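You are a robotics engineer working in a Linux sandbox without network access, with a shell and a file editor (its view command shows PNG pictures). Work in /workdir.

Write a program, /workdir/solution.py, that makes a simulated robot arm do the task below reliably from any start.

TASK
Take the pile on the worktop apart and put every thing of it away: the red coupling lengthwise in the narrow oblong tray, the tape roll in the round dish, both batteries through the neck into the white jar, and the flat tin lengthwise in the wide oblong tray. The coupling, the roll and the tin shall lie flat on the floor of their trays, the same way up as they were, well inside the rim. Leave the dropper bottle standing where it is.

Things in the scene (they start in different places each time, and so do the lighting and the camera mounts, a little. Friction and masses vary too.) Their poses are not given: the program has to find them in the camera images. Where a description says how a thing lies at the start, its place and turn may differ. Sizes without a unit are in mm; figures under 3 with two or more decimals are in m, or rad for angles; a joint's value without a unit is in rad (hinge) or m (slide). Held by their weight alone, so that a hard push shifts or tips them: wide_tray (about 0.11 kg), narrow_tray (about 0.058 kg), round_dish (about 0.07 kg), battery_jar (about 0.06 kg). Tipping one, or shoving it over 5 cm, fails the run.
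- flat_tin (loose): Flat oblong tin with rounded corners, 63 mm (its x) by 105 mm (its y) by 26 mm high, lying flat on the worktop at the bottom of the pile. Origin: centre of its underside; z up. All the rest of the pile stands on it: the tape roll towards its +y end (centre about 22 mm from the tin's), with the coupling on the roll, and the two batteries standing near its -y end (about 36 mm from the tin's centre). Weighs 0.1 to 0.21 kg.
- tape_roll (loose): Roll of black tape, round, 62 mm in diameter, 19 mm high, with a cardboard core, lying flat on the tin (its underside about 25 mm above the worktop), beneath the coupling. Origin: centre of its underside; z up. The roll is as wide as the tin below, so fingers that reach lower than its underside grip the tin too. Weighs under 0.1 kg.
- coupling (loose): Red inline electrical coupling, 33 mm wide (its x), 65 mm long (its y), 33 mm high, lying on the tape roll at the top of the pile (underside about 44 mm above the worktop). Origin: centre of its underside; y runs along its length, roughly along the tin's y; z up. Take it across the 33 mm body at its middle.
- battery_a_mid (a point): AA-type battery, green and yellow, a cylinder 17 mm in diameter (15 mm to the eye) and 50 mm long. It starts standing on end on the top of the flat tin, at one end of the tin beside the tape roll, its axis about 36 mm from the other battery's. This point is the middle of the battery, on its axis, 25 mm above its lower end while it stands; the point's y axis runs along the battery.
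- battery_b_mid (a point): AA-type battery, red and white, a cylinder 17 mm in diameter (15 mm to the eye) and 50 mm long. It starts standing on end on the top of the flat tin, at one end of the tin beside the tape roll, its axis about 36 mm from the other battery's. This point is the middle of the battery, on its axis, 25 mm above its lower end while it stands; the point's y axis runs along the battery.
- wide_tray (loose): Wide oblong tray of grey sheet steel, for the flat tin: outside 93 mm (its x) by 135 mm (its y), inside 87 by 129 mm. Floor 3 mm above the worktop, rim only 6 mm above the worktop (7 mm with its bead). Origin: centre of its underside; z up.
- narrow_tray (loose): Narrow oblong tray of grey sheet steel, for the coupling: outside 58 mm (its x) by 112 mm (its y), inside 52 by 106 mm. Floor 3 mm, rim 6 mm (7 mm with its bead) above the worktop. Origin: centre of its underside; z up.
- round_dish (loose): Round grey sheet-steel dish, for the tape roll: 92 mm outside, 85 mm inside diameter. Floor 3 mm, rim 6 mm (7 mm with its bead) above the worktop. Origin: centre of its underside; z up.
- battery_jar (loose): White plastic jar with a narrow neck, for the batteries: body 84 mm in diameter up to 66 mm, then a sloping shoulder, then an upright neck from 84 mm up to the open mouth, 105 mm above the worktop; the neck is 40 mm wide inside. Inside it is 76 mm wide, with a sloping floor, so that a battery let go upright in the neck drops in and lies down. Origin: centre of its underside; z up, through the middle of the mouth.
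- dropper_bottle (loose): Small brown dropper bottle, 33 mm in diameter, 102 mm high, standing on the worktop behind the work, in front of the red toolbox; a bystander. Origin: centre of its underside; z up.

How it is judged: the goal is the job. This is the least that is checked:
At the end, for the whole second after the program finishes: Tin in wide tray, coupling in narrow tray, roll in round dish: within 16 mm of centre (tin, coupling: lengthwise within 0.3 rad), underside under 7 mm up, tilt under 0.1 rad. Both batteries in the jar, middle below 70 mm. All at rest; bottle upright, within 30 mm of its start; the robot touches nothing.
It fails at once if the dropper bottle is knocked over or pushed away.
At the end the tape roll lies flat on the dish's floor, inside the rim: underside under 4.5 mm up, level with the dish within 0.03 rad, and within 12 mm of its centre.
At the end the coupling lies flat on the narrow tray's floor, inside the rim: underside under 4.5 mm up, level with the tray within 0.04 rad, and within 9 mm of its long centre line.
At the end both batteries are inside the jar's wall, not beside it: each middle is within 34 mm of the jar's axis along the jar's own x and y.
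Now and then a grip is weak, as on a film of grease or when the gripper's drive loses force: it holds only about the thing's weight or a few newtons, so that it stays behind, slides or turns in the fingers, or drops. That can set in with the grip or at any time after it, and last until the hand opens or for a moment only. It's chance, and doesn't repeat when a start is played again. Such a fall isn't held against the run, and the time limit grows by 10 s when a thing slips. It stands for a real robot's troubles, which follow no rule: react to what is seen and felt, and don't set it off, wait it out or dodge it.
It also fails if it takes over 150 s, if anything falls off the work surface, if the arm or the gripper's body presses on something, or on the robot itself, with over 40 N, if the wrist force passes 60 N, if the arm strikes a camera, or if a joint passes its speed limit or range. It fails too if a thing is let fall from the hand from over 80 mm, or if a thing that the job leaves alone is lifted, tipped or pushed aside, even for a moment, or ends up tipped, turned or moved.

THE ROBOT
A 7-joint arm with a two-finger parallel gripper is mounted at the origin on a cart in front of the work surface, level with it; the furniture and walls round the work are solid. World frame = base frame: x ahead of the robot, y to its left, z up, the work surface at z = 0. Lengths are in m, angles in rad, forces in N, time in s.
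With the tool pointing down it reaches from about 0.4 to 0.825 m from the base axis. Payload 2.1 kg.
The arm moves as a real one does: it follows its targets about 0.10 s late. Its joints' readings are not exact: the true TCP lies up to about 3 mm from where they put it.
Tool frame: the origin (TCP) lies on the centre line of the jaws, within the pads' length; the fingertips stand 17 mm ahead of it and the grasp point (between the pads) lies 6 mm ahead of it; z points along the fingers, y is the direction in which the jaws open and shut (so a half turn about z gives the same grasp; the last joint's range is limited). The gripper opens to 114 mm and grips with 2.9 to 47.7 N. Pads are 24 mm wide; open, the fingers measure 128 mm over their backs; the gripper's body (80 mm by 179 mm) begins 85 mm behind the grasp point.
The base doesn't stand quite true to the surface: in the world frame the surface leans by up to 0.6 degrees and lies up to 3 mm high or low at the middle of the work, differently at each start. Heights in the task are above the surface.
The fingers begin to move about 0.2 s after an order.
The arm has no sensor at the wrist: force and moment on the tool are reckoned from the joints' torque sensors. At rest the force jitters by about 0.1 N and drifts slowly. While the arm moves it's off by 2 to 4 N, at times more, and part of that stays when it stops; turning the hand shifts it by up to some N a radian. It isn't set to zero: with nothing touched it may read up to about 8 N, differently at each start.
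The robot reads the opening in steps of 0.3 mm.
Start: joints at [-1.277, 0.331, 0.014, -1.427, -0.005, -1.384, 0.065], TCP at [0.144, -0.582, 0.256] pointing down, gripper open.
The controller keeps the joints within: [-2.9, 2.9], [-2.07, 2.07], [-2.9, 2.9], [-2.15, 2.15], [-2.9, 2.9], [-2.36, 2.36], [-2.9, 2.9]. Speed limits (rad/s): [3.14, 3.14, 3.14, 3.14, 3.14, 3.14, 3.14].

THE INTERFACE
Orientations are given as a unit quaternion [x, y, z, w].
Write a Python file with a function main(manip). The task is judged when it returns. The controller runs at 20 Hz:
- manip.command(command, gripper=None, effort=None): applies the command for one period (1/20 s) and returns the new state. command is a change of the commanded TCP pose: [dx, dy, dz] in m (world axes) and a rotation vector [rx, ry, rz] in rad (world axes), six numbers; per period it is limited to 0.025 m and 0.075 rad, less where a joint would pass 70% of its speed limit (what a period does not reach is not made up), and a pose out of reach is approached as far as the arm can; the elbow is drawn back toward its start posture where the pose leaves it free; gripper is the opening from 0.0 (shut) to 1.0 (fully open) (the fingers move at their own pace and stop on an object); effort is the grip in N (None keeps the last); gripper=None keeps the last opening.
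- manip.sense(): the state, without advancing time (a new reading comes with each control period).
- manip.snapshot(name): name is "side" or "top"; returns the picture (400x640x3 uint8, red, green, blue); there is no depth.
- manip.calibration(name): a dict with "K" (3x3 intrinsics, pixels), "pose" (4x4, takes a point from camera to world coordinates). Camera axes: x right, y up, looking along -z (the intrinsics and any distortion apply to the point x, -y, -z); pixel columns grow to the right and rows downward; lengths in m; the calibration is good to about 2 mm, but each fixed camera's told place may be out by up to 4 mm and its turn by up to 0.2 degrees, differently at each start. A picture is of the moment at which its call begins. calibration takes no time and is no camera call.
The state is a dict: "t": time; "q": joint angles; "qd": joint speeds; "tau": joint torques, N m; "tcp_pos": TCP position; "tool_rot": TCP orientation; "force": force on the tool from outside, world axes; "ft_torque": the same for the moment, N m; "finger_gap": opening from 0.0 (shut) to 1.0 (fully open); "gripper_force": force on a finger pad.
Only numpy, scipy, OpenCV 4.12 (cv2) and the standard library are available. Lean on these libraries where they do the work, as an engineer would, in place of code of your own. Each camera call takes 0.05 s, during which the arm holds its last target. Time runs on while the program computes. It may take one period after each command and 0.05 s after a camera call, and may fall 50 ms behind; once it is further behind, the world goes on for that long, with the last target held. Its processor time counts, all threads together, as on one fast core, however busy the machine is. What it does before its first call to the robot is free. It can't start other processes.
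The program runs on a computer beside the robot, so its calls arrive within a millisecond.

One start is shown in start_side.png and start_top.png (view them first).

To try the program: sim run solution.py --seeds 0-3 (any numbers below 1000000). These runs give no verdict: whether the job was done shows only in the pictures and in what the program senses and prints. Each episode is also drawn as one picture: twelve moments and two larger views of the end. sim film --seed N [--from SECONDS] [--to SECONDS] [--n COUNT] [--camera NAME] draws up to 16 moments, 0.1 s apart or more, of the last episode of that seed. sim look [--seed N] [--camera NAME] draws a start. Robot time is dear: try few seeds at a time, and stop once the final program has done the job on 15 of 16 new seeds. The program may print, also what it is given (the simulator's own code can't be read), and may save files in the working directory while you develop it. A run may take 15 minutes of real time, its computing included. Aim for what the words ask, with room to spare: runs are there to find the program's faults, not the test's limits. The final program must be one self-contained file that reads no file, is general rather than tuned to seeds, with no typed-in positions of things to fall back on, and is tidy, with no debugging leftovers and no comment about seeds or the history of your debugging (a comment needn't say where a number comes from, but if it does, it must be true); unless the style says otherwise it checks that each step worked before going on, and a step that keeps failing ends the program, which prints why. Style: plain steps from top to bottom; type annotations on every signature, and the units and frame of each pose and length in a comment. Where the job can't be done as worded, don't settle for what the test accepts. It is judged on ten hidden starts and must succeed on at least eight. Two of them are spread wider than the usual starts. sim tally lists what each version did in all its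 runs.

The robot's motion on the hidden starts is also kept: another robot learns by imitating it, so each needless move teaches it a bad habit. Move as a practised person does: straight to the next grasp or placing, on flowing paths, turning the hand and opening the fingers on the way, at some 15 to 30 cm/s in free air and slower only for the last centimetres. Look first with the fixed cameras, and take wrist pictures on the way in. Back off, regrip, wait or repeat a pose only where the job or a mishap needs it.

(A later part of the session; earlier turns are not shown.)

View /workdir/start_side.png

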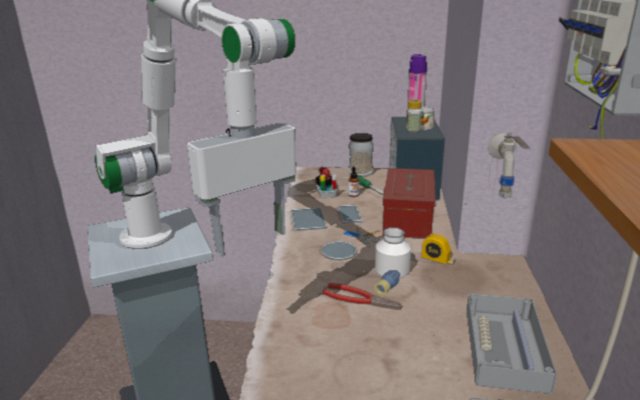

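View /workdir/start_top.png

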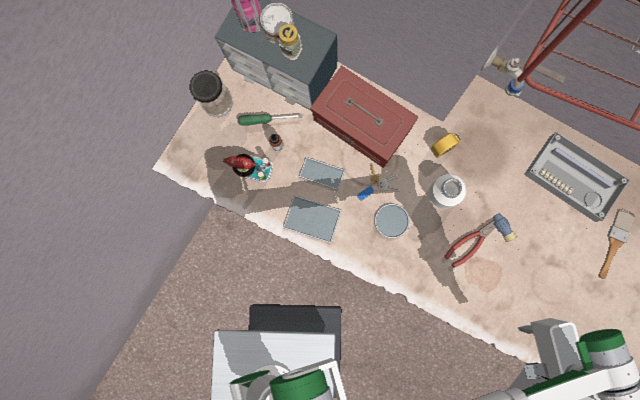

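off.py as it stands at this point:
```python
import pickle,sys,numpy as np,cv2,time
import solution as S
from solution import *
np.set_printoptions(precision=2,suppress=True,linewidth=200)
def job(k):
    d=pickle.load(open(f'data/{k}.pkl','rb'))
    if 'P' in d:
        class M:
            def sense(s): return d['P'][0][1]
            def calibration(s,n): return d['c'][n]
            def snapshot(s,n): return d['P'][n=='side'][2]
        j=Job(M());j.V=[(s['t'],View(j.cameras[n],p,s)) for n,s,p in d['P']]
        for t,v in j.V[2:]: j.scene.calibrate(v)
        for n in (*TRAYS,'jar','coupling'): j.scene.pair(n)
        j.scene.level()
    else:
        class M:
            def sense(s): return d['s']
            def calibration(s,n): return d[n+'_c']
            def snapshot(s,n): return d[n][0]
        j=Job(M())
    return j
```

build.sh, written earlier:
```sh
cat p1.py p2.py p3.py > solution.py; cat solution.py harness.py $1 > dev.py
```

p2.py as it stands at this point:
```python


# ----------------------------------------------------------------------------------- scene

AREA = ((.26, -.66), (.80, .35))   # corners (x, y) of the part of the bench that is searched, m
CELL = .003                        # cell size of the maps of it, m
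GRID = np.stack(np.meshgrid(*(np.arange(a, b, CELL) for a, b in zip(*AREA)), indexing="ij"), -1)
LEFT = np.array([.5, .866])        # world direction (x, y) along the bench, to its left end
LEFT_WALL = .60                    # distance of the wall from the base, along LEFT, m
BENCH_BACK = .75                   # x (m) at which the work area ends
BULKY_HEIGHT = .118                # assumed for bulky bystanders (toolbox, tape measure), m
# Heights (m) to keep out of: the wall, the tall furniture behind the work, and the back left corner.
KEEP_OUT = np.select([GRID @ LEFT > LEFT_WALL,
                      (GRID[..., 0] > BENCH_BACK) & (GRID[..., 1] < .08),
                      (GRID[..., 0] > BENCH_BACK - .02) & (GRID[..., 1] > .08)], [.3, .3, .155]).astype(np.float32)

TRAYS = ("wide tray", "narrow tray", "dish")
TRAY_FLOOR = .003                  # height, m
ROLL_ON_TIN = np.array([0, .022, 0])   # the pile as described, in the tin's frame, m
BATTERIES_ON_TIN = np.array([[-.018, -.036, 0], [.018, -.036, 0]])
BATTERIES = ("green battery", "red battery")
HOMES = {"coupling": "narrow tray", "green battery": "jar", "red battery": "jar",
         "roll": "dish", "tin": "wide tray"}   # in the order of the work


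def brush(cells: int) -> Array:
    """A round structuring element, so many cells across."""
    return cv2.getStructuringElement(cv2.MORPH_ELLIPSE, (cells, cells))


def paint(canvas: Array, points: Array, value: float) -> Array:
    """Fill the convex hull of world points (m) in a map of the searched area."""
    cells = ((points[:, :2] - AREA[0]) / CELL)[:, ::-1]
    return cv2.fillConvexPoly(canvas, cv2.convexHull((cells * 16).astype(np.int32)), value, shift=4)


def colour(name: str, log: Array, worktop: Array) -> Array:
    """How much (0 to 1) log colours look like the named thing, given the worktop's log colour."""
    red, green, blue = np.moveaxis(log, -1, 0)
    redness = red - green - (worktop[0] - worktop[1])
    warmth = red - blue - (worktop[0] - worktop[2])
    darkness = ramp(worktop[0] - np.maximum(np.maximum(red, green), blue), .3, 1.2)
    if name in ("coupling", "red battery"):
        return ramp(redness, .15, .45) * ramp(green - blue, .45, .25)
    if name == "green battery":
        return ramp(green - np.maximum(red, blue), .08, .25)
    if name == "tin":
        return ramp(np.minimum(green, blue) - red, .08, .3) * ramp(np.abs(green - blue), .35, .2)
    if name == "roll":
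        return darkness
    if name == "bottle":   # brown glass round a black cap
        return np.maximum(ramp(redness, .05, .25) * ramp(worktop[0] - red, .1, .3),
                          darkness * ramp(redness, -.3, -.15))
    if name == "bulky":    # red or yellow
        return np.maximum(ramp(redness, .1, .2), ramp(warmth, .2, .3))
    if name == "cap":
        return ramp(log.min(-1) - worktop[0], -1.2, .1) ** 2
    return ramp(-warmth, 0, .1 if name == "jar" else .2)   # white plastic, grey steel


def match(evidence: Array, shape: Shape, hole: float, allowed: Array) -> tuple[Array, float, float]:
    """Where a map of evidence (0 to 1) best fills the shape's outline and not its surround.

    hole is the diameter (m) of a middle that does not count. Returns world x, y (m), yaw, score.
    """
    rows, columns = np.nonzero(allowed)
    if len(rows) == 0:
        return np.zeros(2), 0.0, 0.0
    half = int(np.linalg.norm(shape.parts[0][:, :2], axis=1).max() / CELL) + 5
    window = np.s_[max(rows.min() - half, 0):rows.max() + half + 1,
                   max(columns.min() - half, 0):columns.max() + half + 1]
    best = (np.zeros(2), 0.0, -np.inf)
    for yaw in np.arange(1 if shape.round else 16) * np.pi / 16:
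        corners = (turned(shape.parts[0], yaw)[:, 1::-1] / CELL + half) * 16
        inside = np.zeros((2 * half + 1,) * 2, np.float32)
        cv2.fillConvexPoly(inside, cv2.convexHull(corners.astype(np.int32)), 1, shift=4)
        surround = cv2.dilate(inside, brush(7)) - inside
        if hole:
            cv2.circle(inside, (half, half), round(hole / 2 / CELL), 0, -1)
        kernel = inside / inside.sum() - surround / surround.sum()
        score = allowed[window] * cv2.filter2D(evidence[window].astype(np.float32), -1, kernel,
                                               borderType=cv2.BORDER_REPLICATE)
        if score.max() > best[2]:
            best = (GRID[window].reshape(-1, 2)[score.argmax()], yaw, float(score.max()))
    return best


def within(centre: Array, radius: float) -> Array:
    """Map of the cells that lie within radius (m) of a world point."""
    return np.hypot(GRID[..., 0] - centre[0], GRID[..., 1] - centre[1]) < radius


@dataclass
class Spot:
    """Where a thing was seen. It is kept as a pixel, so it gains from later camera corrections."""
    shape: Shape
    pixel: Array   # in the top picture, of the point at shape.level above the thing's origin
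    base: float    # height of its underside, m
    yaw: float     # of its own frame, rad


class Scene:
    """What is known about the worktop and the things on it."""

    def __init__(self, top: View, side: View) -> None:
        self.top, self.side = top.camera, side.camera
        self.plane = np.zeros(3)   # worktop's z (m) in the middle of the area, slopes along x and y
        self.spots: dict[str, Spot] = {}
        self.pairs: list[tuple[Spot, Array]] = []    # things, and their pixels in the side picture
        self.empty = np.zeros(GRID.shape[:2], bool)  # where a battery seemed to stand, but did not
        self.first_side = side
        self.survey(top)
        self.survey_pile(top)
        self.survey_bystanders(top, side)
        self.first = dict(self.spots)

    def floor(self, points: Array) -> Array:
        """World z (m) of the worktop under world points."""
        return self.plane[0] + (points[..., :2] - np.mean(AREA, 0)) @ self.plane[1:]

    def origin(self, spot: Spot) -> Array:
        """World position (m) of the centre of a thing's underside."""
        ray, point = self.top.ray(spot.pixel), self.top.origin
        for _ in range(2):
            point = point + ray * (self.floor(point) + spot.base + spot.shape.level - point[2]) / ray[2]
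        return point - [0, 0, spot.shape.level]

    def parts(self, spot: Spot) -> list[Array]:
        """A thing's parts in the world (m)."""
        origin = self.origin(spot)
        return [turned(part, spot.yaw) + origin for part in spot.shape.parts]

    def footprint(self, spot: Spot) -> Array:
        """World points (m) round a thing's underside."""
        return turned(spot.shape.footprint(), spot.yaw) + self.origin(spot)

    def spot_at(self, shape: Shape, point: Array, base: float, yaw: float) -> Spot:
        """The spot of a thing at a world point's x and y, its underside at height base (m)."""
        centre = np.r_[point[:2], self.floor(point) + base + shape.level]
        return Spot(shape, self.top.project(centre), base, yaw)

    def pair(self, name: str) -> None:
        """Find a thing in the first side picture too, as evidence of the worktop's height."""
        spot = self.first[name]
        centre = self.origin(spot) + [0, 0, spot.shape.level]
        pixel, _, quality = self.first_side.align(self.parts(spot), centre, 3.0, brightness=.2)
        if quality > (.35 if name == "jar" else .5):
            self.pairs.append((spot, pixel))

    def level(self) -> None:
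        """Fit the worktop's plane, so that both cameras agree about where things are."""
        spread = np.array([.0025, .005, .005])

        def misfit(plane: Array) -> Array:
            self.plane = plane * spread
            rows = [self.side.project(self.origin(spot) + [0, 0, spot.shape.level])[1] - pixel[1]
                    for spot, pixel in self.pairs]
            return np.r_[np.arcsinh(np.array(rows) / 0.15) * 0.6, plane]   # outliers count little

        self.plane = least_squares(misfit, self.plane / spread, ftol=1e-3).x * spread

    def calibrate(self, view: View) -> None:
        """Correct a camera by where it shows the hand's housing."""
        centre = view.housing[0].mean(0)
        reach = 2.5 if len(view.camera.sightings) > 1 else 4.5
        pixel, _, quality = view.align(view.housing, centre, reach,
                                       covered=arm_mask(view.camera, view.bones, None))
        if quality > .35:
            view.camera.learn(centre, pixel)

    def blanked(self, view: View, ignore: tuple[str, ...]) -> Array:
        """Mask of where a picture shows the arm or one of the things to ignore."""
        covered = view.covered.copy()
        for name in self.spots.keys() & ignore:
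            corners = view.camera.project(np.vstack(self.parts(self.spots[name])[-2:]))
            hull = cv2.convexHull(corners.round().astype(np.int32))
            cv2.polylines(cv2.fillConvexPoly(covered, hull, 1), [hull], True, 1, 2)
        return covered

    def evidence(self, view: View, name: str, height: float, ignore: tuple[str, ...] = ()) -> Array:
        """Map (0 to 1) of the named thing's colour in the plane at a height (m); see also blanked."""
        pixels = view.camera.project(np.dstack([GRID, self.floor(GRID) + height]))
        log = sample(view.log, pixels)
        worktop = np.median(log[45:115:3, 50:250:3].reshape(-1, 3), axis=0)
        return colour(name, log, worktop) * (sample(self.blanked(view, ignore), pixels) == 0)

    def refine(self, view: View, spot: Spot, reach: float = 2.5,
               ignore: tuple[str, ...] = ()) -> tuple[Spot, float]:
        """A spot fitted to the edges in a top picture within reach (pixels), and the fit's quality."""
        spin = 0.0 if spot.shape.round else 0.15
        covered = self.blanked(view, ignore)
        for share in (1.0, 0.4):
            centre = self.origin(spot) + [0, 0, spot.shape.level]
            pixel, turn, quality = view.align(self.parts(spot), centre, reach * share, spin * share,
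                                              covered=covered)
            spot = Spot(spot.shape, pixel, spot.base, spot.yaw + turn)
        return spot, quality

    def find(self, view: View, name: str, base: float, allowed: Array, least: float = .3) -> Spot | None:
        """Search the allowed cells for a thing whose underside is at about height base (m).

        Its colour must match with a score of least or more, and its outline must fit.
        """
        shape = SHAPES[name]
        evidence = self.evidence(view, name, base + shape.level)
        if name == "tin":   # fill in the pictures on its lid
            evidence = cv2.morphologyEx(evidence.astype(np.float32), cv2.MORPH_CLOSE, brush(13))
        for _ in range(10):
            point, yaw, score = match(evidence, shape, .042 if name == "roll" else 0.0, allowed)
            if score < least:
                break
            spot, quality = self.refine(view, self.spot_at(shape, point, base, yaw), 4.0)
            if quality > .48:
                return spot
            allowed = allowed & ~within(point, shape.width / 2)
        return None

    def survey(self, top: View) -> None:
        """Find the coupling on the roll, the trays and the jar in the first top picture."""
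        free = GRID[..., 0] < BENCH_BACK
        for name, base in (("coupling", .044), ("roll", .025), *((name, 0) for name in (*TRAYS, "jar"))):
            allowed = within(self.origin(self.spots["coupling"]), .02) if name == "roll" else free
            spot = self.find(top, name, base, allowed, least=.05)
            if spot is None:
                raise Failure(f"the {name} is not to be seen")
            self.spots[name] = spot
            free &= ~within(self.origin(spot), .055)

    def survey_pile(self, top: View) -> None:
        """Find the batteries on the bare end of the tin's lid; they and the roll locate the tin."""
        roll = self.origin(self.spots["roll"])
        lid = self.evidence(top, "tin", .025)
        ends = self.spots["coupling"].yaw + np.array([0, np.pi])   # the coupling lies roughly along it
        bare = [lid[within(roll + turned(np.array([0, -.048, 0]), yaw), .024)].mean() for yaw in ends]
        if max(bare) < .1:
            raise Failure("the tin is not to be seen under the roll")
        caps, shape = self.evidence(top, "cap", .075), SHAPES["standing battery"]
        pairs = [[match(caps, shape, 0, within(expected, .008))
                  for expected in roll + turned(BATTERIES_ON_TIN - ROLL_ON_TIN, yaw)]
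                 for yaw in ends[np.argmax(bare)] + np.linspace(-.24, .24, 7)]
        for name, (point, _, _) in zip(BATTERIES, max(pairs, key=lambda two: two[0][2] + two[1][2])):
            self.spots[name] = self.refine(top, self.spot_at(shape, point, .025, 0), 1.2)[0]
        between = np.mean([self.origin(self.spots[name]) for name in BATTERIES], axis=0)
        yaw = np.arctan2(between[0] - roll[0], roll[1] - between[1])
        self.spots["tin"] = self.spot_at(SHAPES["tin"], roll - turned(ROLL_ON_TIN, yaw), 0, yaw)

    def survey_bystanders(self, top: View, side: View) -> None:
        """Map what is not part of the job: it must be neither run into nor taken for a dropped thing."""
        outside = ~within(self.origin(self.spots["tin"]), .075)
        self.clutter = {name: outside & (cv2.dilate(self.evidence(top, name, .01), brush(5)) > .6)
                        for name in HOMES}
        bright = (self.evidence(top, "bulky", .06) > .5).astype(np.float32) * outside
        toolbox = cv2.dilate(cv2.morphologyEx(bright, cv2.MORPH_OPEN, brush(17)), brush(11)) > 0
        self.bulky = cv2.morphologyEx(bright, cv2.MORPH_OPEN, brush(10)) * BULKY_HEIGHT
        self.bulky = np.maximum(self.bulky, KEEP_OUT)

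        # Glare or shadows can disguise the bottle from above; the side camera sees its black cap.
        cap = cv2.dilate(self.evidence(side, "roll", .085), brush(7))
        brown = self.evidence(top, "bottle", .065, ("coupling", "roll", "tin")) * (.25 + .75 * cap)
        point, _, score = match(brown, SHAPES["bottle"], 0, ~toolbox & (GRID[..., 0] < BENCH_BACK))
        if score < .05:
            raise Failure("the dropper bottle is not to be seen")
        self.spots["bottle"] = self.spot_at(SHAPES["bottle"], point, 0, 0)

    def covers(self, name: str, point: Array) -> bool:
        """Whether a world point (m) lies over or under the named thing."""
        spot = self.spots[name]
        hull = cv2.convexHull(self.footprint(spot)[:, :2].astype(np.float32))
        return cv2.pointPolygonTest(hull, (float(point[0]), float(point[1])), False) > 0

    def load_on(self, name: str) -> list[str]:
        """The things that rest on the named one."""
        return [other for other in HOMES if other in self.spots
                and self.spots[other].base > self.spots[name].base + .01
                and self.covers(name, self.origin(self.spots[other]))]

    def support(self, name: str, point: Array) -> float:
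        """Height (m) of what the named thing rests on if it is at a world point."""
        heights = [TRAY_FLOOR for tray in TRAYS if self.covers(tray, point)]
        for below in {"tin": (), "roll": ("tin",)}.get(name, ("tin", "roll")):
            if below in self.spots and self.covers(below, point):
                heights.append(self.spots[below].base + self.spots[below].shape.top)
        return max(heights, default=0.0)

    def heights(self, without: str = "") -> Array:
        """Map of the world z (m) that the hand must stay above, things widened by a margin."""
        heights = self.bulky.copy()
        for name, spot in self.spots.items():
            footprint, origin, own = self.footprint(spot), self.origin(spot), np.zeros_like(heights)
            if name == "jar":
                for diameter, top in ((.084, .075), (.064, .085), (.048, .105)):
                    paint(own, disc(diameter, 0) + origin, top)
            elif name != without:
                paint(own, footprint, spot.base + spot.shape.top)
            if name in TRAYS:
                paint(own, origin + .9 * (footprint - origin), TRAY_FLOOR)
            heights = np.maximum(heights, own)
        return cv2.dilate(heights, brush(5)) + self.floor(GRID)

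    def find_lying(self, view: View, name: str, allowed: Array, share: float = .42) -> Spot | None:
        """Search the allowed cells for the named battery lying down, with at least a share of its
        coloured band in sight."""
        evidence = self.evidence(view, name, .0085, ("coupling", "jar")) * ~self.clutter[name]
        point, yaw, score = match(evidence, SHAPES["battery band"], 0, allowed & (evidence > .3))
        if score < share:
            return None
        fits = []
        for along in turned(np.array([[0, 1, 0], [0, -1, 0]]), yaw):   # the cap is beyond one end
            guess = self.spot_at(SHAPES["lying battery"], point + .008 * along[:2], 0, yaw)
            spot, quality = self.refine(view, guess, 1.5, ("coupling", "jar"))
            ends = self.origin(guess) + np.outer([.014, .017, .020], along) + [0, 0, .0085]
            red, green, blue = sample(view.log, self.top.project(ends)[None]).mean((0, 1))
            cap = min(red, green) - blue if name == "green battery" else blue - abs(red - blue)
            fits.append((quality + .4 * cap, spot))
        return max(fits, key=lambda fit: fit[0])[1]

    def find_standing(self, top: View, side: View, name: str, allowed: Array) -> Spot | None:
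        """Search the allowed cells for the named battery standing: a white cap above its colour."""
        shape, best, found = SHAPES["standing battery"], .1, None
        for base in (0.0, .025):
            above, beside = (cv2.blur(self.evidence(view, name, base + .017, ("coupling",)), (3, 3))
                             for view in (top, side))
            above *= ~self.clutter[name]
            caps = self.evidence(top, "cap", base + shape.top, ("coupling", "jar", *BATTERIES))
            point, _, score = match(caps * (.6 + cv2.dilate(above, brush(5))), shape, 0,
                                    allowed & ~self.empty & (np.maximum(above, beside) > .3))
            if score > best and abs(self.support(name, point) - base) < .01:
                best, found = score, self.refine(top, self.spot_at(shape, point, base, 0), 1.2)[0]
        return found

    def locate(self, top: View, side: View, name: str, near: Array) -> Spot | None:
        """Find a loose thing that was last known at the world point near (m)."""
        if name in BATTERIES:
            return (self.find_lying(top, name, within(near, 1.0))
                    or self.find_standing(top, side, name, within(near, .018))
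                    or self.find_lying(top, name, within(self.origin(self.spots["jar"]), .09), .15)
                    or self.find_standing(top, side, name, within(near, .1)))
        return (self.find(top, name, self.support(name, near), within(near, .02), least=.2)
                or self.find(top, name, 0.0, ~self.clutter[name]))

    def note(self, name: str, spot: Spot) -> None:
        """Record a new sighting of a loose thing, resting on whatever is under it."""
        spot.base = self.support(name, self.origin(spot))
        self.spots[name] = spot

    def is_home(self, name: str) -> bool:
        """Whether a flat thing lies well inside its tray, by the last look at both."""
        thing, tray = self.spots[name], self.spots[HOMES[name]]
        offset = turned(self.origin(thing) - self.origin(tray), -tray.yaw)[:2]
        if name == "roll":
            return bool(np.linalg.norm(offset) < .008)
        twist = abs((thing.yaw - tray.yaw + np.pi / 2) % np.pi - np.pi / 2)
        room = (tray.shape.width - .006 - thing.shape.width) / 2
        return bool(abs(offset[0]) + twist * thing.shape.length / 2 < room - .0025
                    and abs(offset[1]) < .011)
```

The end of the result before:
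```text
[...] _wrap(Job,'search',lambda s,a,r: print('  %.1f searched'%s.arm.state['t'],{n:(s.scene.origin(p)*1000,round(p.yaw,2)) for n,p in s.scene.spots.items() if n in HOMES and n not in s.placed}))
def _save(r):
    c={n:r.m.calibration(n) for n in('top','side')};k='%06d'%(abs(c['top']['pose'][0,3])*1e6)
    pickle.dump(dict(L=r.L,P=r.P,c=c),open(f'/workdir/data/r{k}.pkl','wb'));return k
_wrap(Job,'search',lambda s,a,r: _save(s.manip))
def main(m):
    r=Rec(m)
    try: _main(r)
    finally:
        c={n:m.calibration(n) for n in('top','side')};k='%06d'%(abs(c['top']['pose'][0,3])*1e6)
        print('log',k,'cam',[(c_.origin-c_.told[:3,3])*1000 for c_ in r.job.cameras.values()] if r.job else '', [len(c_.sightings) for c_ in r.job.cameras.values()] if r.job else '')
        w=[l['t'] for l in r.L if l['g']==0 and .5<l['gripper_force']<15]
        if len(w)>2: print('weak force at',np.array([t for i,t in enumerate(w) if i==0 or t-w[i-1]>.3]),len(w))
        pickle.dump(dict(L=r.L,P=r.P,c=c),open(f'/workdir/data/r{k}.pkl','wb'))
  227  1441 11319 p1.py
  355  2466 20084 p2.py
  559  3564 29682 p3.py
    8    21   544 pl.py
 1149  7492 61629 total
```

```bash
cd /workdir && sed -n 58,105p p2.py; cat d8.py fin.py
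```

```text
    return ramp(-warmth, 0, .1 if name == "jar" else .2)   # white plastic, grey steel


def match(evidence: Array, shape: Shape, hole: float, allowed: Array) -> tuple[Array, float, float]:
    """Where a map of evidence (0 to 1) best fills the shape's outline and not its surround.

    hole is the diameter (m) of a middle that does not count. Returns world x, y (m), yaw, score.
    """
    rows, columns = np.nonzero(allowed)
    if len(rows) == 0:
        return np.zeros(2), 0.0, 0.0
    half = int(np.linalg.norm(shape.parts[0][:, :2], axis=1).max() / CELL) + 5
    window = np.s_[max(rows.min() - half, 0):rows.max() + half + 1,
                   max(columns.min() - half, 0):columns.max() + half + 1]
    best = (np.zeros(2), 0.0, -np.inf)
    for yaw in np.arange(1 if shape.round else 16) * np.pi / 16:
        corners = (turned(shape.parts[0], yaw)[:, 1::-1] / CELL + half) * 16
        inside = np.zeros((2 * half + 1,) * 2, np.float32)
        cv2.fillConvexPoly(inside, cv2.convexHull(corners.astype(np.int32)), 1, shift=4)
        surround = cv2.dilate(inside, brush(7)) - inside
        if hole:
            cv2.circle(inside, (half, half), round(hole / 2 / CELL), 0, -1)
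        kernel = inside / inside.sum() - surround / surround.sum()
        score = allowed[window] * cv2.filter2D(evidence[window].astype(np.float32), -1, kernel,
                                               borderType=cv2.BORDER_REPLICATE)
        if score.max() > best[2]:
            best = (GRID[window].reshape(-1, 2)[score.argmax()], yaw, float(score.max()))
    return best


def within(centre: Array, radius: float) -> Array:
    """Map of the cells that lie within radius (m) of a world point."""
    return np.hypot(GRID[..., 0] - centre[0], GRID[..., 1] - centre[1]) < radius


@dataclass
class Spot:
    """Where a thing was seen. It is kept as a pixel, so it gains from later camera corrections."""
    shape: Shape
    pixel: Array   # in the top picture, of the point at shape.level above the thing's origin
    base: float    # height of its underside, m
    yaw: float     # of its own frame, rad


class Scene:
    """What is known about the worktop and the things on it."""

    def __init__(self, top: View, side: View) -> None:
from off import *
om=S.match;T=[]
def m(e,sh,h,a):
    r=om(e,sh,h,a)
    if sh is SHAPES['jar']: print(r[0],round(r[2],2),end='; ');m.e=e
    return r
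S.match=m
for k,f in((20,[1.13]*3),(37,[1.05,1,.88]),(37,[1,1,1]),(20,[1,1,1])):
    d=pickle.load(open(f'data/g{k}.pkl','rb'));v=[View(Camera(d[n+'_c']),np.clip(d[n][0]*np.array(f),0,255).astype('u1'),d['s']) for n in('top','side')]
    try: Scene(*v)
    except Failure as e: print(e)
    print();T.append(np.hstack([np.dstack([m.e[::-1,::-1]*255]*3),np.clip(d['top'][0]*np.array(f),0,255)[110:290,150:500,::-1]]))
cv2.imwrite('z1.png',cv2.resize(np.vstack(T).astype('u1'),None,fx=2,fy=2))
import pickle,sys,numpy as np,cv2
T=[]
for k in sys.argv[1:]:
    d=pickle.load(open(f'data/r{k}.pkl','rb'));p=[p for n,s,p in d['P'] if n=='top'][-1]
    im=cv2.resize(p[105:290,160:520,::-1],None,fx=2.5,fy=2.5,interpolation=cv2.INTER_CUBIC);cv2.putText(im,k,(5,25),0,.8,(0,255,255),2);T.append(im)
    L=d['L'];q=np.array([l['q'] for l in L]);P=np.array([l['tcp_pos'] for l in L]);t=np.array([l['t'] for l in L]);v=np.linalg.norm(np.diff(P,axis=0),axis=1)/np.diff(t)
    print(k,'|q|max',np.abs(q).max(0).round(2),'vmax %.2f'%v.max(),'still %.0f%%'%(100*np.diff(t)[v<.01].sum()/t[-1]),'yaw travel %.1f'%np.abs(np.diff([l['pose'][3] for l in L])).sum(),'path %.2f'%np.linalg.norm(np.diff(P,axis=0),axis=1).sum())
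if len(T)%2:T.append(T[0]*0)
cv2.imwrite('z1.png',np.vstack([np.hstack(T[i:i+2]) for i in range(0,len(T),2)]))
```

```bash
cd /workdir && cat > d9.py <<'E'
from off import *
from multiprocessing import Pool
def one(k):
    d=pickle.load(open(f'data/g{k}.pkl','rb'));j=job(f'g{k}');sc=j.scene;O={n:sc.origin(s) for n,s in sc.spots.items()};R=[]
    for f in ([1,1,1],[1.13]*3,[1.05,1,.88],[.55]*3):
        v=View(sc.top,np.clip(d['top'][0]*np.array(f),0,255).astype('u1'),d['s'])
        for name in ('jar','dish'):
            sh=SHAPES[name];ev=sc.evidence(v,name,sh.level);al=GRID[...,0]<BENCH_BACK;al=al&~within(O['roll'],.055);got=False
            for i in range(10):
                p,y,s=match(ev,sh,0,al)
                if s<.05:break
                sp,q=sc.refine(v,sc.spot_at(sh,p,0,y),4.);true=np.linalg.norm(sc.origin(sp)-O[name])<.006
                R.append((k,f[0],name,true,i,round(s,2),round(q,2),min(O,key=lambda n:np.linalg.norm(O[n][:2]-p))));al=al&~within(p,sh.width/2)
    return R
R=sum(Pool(4).map(one,range(48)),[])
for name in('jar','dish'):
    T=[r for r in R if r[2]==name and r[3]];F=[r for r in R if r[2]==name and not r[3]]
    print(name,len(T),'true lowq',sorted(T,key=lambda r:r[6])[:8],'\n late',sorted(T,key=lambda r:-r[4])[:4],'\n false highq',sorted(F,key=lambda r:-r[6])[:10])
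E
python d9.py
```

```text
jar 190 true lowq [(5, 1.13, 'jar', np.True_, 3, 0.41, 0.55, 'jar'), (30, 1.13, 'jar', np.True_, 1, 0.53, 0.57, 'jar'), (5, 0.55, 'jar', np.True_, 1, 0.66, 0.58, 'jar'), (27, 1.13, 'jar', np.True_, 1, 0.63, 0.58, 'jar'), (32, 1.13, 'jar', np.True_, 1, 0.65, 0.58, 'jar'), (45, 0.55, 'jar', np.True_, 1, 0.58, 0.58, 'jar'), (5, 1, 'jar', np.True_, 1, 0.67, 0.59, 'jar'), (5, 1.05, 'jar', np.True_, 1, 0.65, 0.59, 'jar')] 
 late [(5, 1.13, 'jar', np.True_, 3, 0.41, 0.55, 'jar'), (20, 1, 'jar', np.True_, 2, 0.5, 0.64, 'jar'), (20, 1.05, 'jar', np.True_, 2, 0.49, 0.64, 'jar'), (20, 0.55, 'jar', np.True_, 2, 0.5, 0.63, 'jar')] 
 false highq [(5, 1.05, 'jar', np.False_, 0, 0.78, 0.59, 'dish'), (5, 1, 'jar', np.False_, 0, 0.8, 0.58, 'dish'), (5, 1.13, 'jar', np.False_, 0, 0.75, 0.58, 'dish'), (5, 0.55, 'jar', np.False_, 0, 0.79, 0.58, 'dish'), (21, 1.13, 'jar', np.False_, 0, 0.63, 0.58, 'dish'), (21, 1, 'jar', np.False_, 0, 0.73, 0.57, 'dish'), (21, 1.05, 'jar', np.False_, 0, 0.71, 0.57, 'dish'), (29, 1.13, 'jar', np.False_, 1, 0.76, 0.57, 'dish'), (29, 1.05, 'jar', np.False_, 1, 0.71, 0.57, 'dish'), (21, 0.55, 'jar', np.False_, 0, 0.73, 0.56, 'dish')]
dish 192 true lowq [(15, 1.13, 'dish', np.True_, 0, 0.52, 0.52, 'dish'), (17, 1.13, 'dish', np.True_, 0, 0.66, 0.6, 'dish'), (8, 1.13, 'dish', np.True_, 0, 0.36, 0.61, 'dish'), (15, 0.55, 'dish', np.True_, 0, 0.67, 0.61, 'dish'), (26, 1.13, 'dish', np.True_, 0, 0.59, 0.61, 'dish'), (5, 1.13, 'dish', np.True_, 0, 0.45, 0.62, 'dish'), (15, 1, 'dish', np.True_, 0, 0.7, 0.62, 'dish'), (15, 1.05, 'dish', np.True_, 0, 0.7, 0.62, 'dish')] 
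 late [(37, 1.13, 'dish', np.True_, 1, 0.33, 0.63, 'dish'), (37, 1.05, 'dish', np.True_, 1, 0.5, 0.67, 'dish'), (0, 1, 'dish', np.True_, 0, 0.91, 0.79, 'dish'), (0, 1.13, 'dish', np.True_, 0, 0.91, 0.79, 'dish')] 
 false highq [(32, 1, 'dish', np.False_, 4, 0.42, 0.68, 'jar'), (32, 1.05, 'dish', np.False_, 4, 0.42, 0.68, 'jar'), (32, 0.55, 'dish', np.False_, 4, 0.4, 0.67, 'jar'), (32, 1.13, 'dish', np.False_, 4, 0.32, 0.66, 'jar'), (36, 1.05, 'dish', np.False_, 1, 0.5, 0.66, 'jar'), (36, 1, 'dish', np.False_, 1, 0.49, 0.65, 'jar'), (7, 1.13, 'dish', np.False_, 1, 0.59, 0.64, 'jar'), (29, 1, 'dish', np.False_, 1, 0.7, 0.64, 'jar'), (29, 1.13, 'dish', np.False_, 1, 0.7, 0.64, 'jar'), (29, 1.05, 'dish', np.False_, 1, 0.71, 0.64, 'jar')]
```

```bash
cd /workdir && cat > d10.py <<'E'
from off import *
R=[]
for k in range(48):
    d=pickle.load(open(f'data/g{k}.pkl','rb'));j=job(f'g{k}');sc=j.scene;O={n:sc.origin(s) for n,s in sc.spots.items()}
    v=View(sc.top,d['top'][0],d['s']);sv=sc.first_side;r=[k]
    wt=np.median(sample(v.log,sc.top.project(np.dstack([GRID,0*GRID[...,0]])))[45:115:3,50:250:3].reshape(-1,3),axis=0)
    for n in('dish','jar'):
        P=np.vstack([disc(s,sc.spots[n].shape.level) for s in(.02,.04,.06,.07)])+O[n]
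        r+=list(np.median(sample(v.log,sc.top.project(P)[None])[0],0)-wt)
    # jar fitted on the dish and the jar: side picture's fit
    for n in('dish','jar'):
        p=sc.origin(Spot(SHAPES['jar'],sc.spots[n].pixel,0,0));sp=sc.refine(v,sc.spot_at(SHAPES['jar'],p,0,0),4.)[0]
        r.append(sv.align(sc.parts(sp),sc.origin(sp)+[0,0,.066],3.,brightness=.2)[2])
    R.append(r)
R=np.array(R);print(R)
E
python d10.py
```

```text
[[ 0.   -0.19 -0.06  0.02 -0.07  0.03  0.07  0.37  0.5 ]
 [ 1.   -0.36 -0.24 -0.11 -0.1   0.01  0.04  0.29  0.49]
 [ 2.   -0.27 -0.14 -0.06 -0.39 -0.31 -0.26  0.28  0.46]
 [ 3.   -0.14 -0.04  0.04 -0.01  0.07  0.09  0.27  0.46]
 [ 4.   -0.18 -0.09  0.01 -0.01  0.04  0.09  0.34  0.48]
 [ 5.   -0.25 -0.2  -0.08  0.01  0.06  0.12  0.27  0.48]
 [ 6.   -0.15 -0.06  0.03 -0.2  -0.14 -0.1   0.26  0.53]
 [ 7.   -0.26 -0.14 -0.05  0.04  0.11  0.17  0.26  0.42]
 [ 8.   -0.22 -0.15 -0.04 -0.05  0.01  0.03  0.27  0.51]
 [ 9.   -0.25 -0.16 -0.04 -0.28 -0.22 -0.15  0.26  0.45]
 [10.   -0.3  -0.17 -0.08  0.05  0.11  0.18  0.22  0.43]
 [11.   -0.31 -0.16 -0.07 -0.3  -0.21 -0.17  0.23  0.47]
 [12.   -0.16 -0.06  0.01 -0.42 -0.36 -0.32  0.25  0.53]
 [13.   -0.18 -0.07  0.02 -0.08  0.    0.05  0.3   0.51]
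 [14.   -0.17 -0.02  0.04 -0.31 -0.23 -0.2   0.24  0.48]
 [15.   -0.2  -0.12 -0.04 -0.06 -0.02  0.04  0.28  0.46]
 [16.   -0.25 -0.11 -0.04  0.    0.07  0.13  0.34  0.51]
 [17.   -0.17 -0.06  0.02 -0.09 -0.03 -0.    0.31  0.48]
 [18.   -0.14 -0.02  0.03 -0.24 -0.16 -0.14  0.31  0.45]
 [19.   -0.2  -0.08  0.   -0.16 -0.1  -0.04  0.27  0.5 ]
 [20.   -0.23 -0.11 -0.   -0.34 -0.27 -0.19  0.34  0.48]
 [21.   -0.21 -0.07  0.03 -0.21 -0.14 -0.07  0.32  0.51]
 [22.   -0.28 -0.16 -0.08 -0.13 -0.04  0.02  0.25  0.53]
 [23.   -0.32 -0.18 -0.1  -0.08  0.    0.05  0.28  0.49]
 [24.   -0.31 -0.16 -0.09 -0.09 -0.02  0.03  0.25  0.56]
 [25.   -0.14 -0.04  0.05  0.01  0.09  0.12  0.26  0.47]
 [26.   -0.17 -0.07  0.02 -0.01  0.04  0.08  0.3   0.5 ]
 [27.   -0.28 -0.16 -0.06  0.03  0.08  0.13  0.43  0.56]
 [28.   -0.25 -0.15 -0.07 -0.01  0.06  0.09  0.34  0.49]
 [29.   -0.65 -0.5  -0.41 -0.21 -0.12 -0.05  0.29  0.51]
 [30.   -0.2  -0.09 -0.   -0.33 -0.23 -0.18  0.27  0.53]
 [31.   -0.34 -0.21 -0.11 -0.05  0.02  0.1   0.25  0.48]
 [32.   -0.16 -0.09  0.03 -0.08 -0.03  0.03  0.26  0.42]
 [33.   -0.38 -0.26 -0.16  0.03  0.12  0.18  0.35  0.5 ]
 [34.   -0.23 -0.11 -0.01 -0.06  0.02  0.07  0.32  0.45]
 [35.   -0.24 -0.11 -0.03 -0.22 -0.17 -0.1   0.26  0.55]
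 [36.   -0.18 -0.05  0.01 -0.01  0.06  0.11  0.3   0.48]
 [37.   -0.19 -0.13 -0.04  0.02  0.09  0.14  0.4   0.53]
 [38.   -0.24 -0.12 -0.04 -0.15 -0.07  0.01  0.23  0.53]
 [39.   -0.24 -0.14 -0.05  0.03  0.11  0.15  0.33  0.54]
 [40.   -0.25 -0.11 -0.02 -0.11 -0.02  0.02  0.26  0.44]
 [41.   -0.21 -0.07  0.02 -0.35 -0.24 -0.22  0.32  0.53]
 [42.   -0.15 -0.04  0.03 -0.28 -0.21 -0.17  0.33  0.51]
 [43.   -0.21 -0.09 -0.01 -0.32 -0.24 -0.17  0.33  0.5 ]
 [44.   -0.    0.06  0.1  -0.04 -0.01  0.02  0.32  0.48]
 [45.   -0.24 -0.13 -0.05 -0.23 -0.18 -0.11  0.3   0.44]
 [46.   -0.27 -0.18 -0.09 -0.11 -0.02  0.02  0.29  0.49]
 [47.   -0.34 -0.23 -0.11 -0.33 -0.25 -0.21  0.31  0.42]]
```

```bash
cd /workdir && python - <<'E'
s=open('p2.py').read()
a=s.index('    def survey(self');b=s.index('    def survey_pile')
s=s[:a]+'''    def require(self, top: View, name: str, base: float, allowed: Array) -> Array:
        """Find a thing that must be in the allowed cells (see find); returns a map of the cells round it."""
        spot = self.find(top, name, base, allowed, least=.05)
        if spot is None:
            raise Failure(f"the {name} is not to be seen")
        self.spots[name] = spot
        return within(self.origin(spot), .055)

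    def survey(self, top: View, side: View) -> None:
        """Find the coupling on the roll, the trays and the jar in the first pictures."""
        free = GRID[..., 0] < BENCH_BACK
        free &= ~self.require(top, "coupling", .044, free)
        free &= ~self.require(top, "roll", .025, within(self.origin(self.spots["coupling"]), .02))
        free &= ~self.require(top, "wide tray", 0, free)
        free &= ~self.require(top, "narrow tray", 0, free)

        # From above, dish and jar look alike; the side camera shows which of the two stands tall.
        other = self.find(top, "jar", 0, free & ~self.require(top, "dish", 0, free), least=.05)
        rival = self.refine(top, Spot(SHAPES["jar"], self.spots["dish"].pixel, 0, 0), 6.0)[0]
        self.spots["jar"] = max(other or rival, rival, key=lambda spot: self.side_fit(spot)[1])
        if self.side_fit(self.spots["jar"])[1] < .35:
            raise Failure("the jar is not to be seen")
        if self.spots["jar"] is rival:
            self.require(top, "dish", 0, free & ~within(self.origin(rival), .07))

'''+s[b:]
s=s.replace('self.survey(top)\n','self.survey(top, side)\n')
a=s.index('    def pair(self');b=s.index('    def level(self')
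s=s[:a]+'''    def side_fit(self, spot: Spot) -> tuple[Array, float]:
        """The pixel of a thing in the first side picture, and the quality (0 to 1) of its outline there."""
        centre = self.origin(spot) + [0, 0, spot.shape.level]
        pixel, _, quality = self.first_side.align(self.parts(spot), centre, 3.0, brightness=.2)
        return pixel, quality

    def pair(self, name: str) -> None:
        """Find a thing in the first side picture too, as evidence of the worktop's height."""
        pixel, quality = self.side_fit(self.first[name])
        if quality > (.35 if name == "jar" else .5):
            self.pairs.append((self.first[name], pixel))

'''+s[b:]
s=s.replace('''self.refine(view, self.spot_at(shape, point, base, yaw), 4.0)''','''self.refine(view, self.spot_at(shape, point, base, yaw),
                                        7.0 if name == "jar" else 4.0)''')
open('p2.py','w').write(s)
E
sh build.sh; python d3.py | grep -v '^[0-9]* rel' 
```

```text
     cool: green battery 3
     bright: wide tray 3
     bright: green battery 3
     bright: FAIL the jar is not to be seen
     plan green battery room 19.8 open 0.024 release room 3.0 lean 0.14 motor 0.531
     plan red battery room 18.2 open 0.024 release room 3.0 lean 0.14 motor 0.531
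     plan tin room 12.0 open 0.014 release room 8.0 lean 0.00 motor 0.266
     glare: roll 3
     plan tin room 12.0 open 0.012 release room 8.0 lean 0.00 motor 0.478
     plan green battery room 20.1 open 0.024 release room 3.0 lean -0.18 motor 0.522
     plan red battery room 36.9 open 0.024 release room 3.0 lean 0.18 motor 0.533
     cool: green battery 3
     bright: green battery 3
     cool: green battery 4
     haze: green battery 4
     glare: green battery 4
     warm: green battery 5
     plan coupling room 7.3 open 0.024 release room -38.1 lean -0.12 motor 0.547
     plan tin room 12.0 open 0.012 release room 7.0 lean 0.00 motor -0.022
     plan green battery room 18.4 open 0.024 release room 3.0 lean 0.20 motor 0.518
     plan red battery room 17.8 open 0.024 release room 3.0 lean 0.20 motor 0.518
     haze: bottle 263
     glare: bottle 263
     plan green battery room 19.7 open 0.024 release room 3.0 lean 0.12 motor 0.534
     plan red battery room 21.1 open 0.024 release room 3.0 lean 0.12 motor 0.534
     plan green battery room 18.2 open 0.024 release room 3.0 lean 0.14 motor 0.530
     plan red battery room 38.8 open 0.024 release room 3.0 lean 0.14 motor 0.530
```

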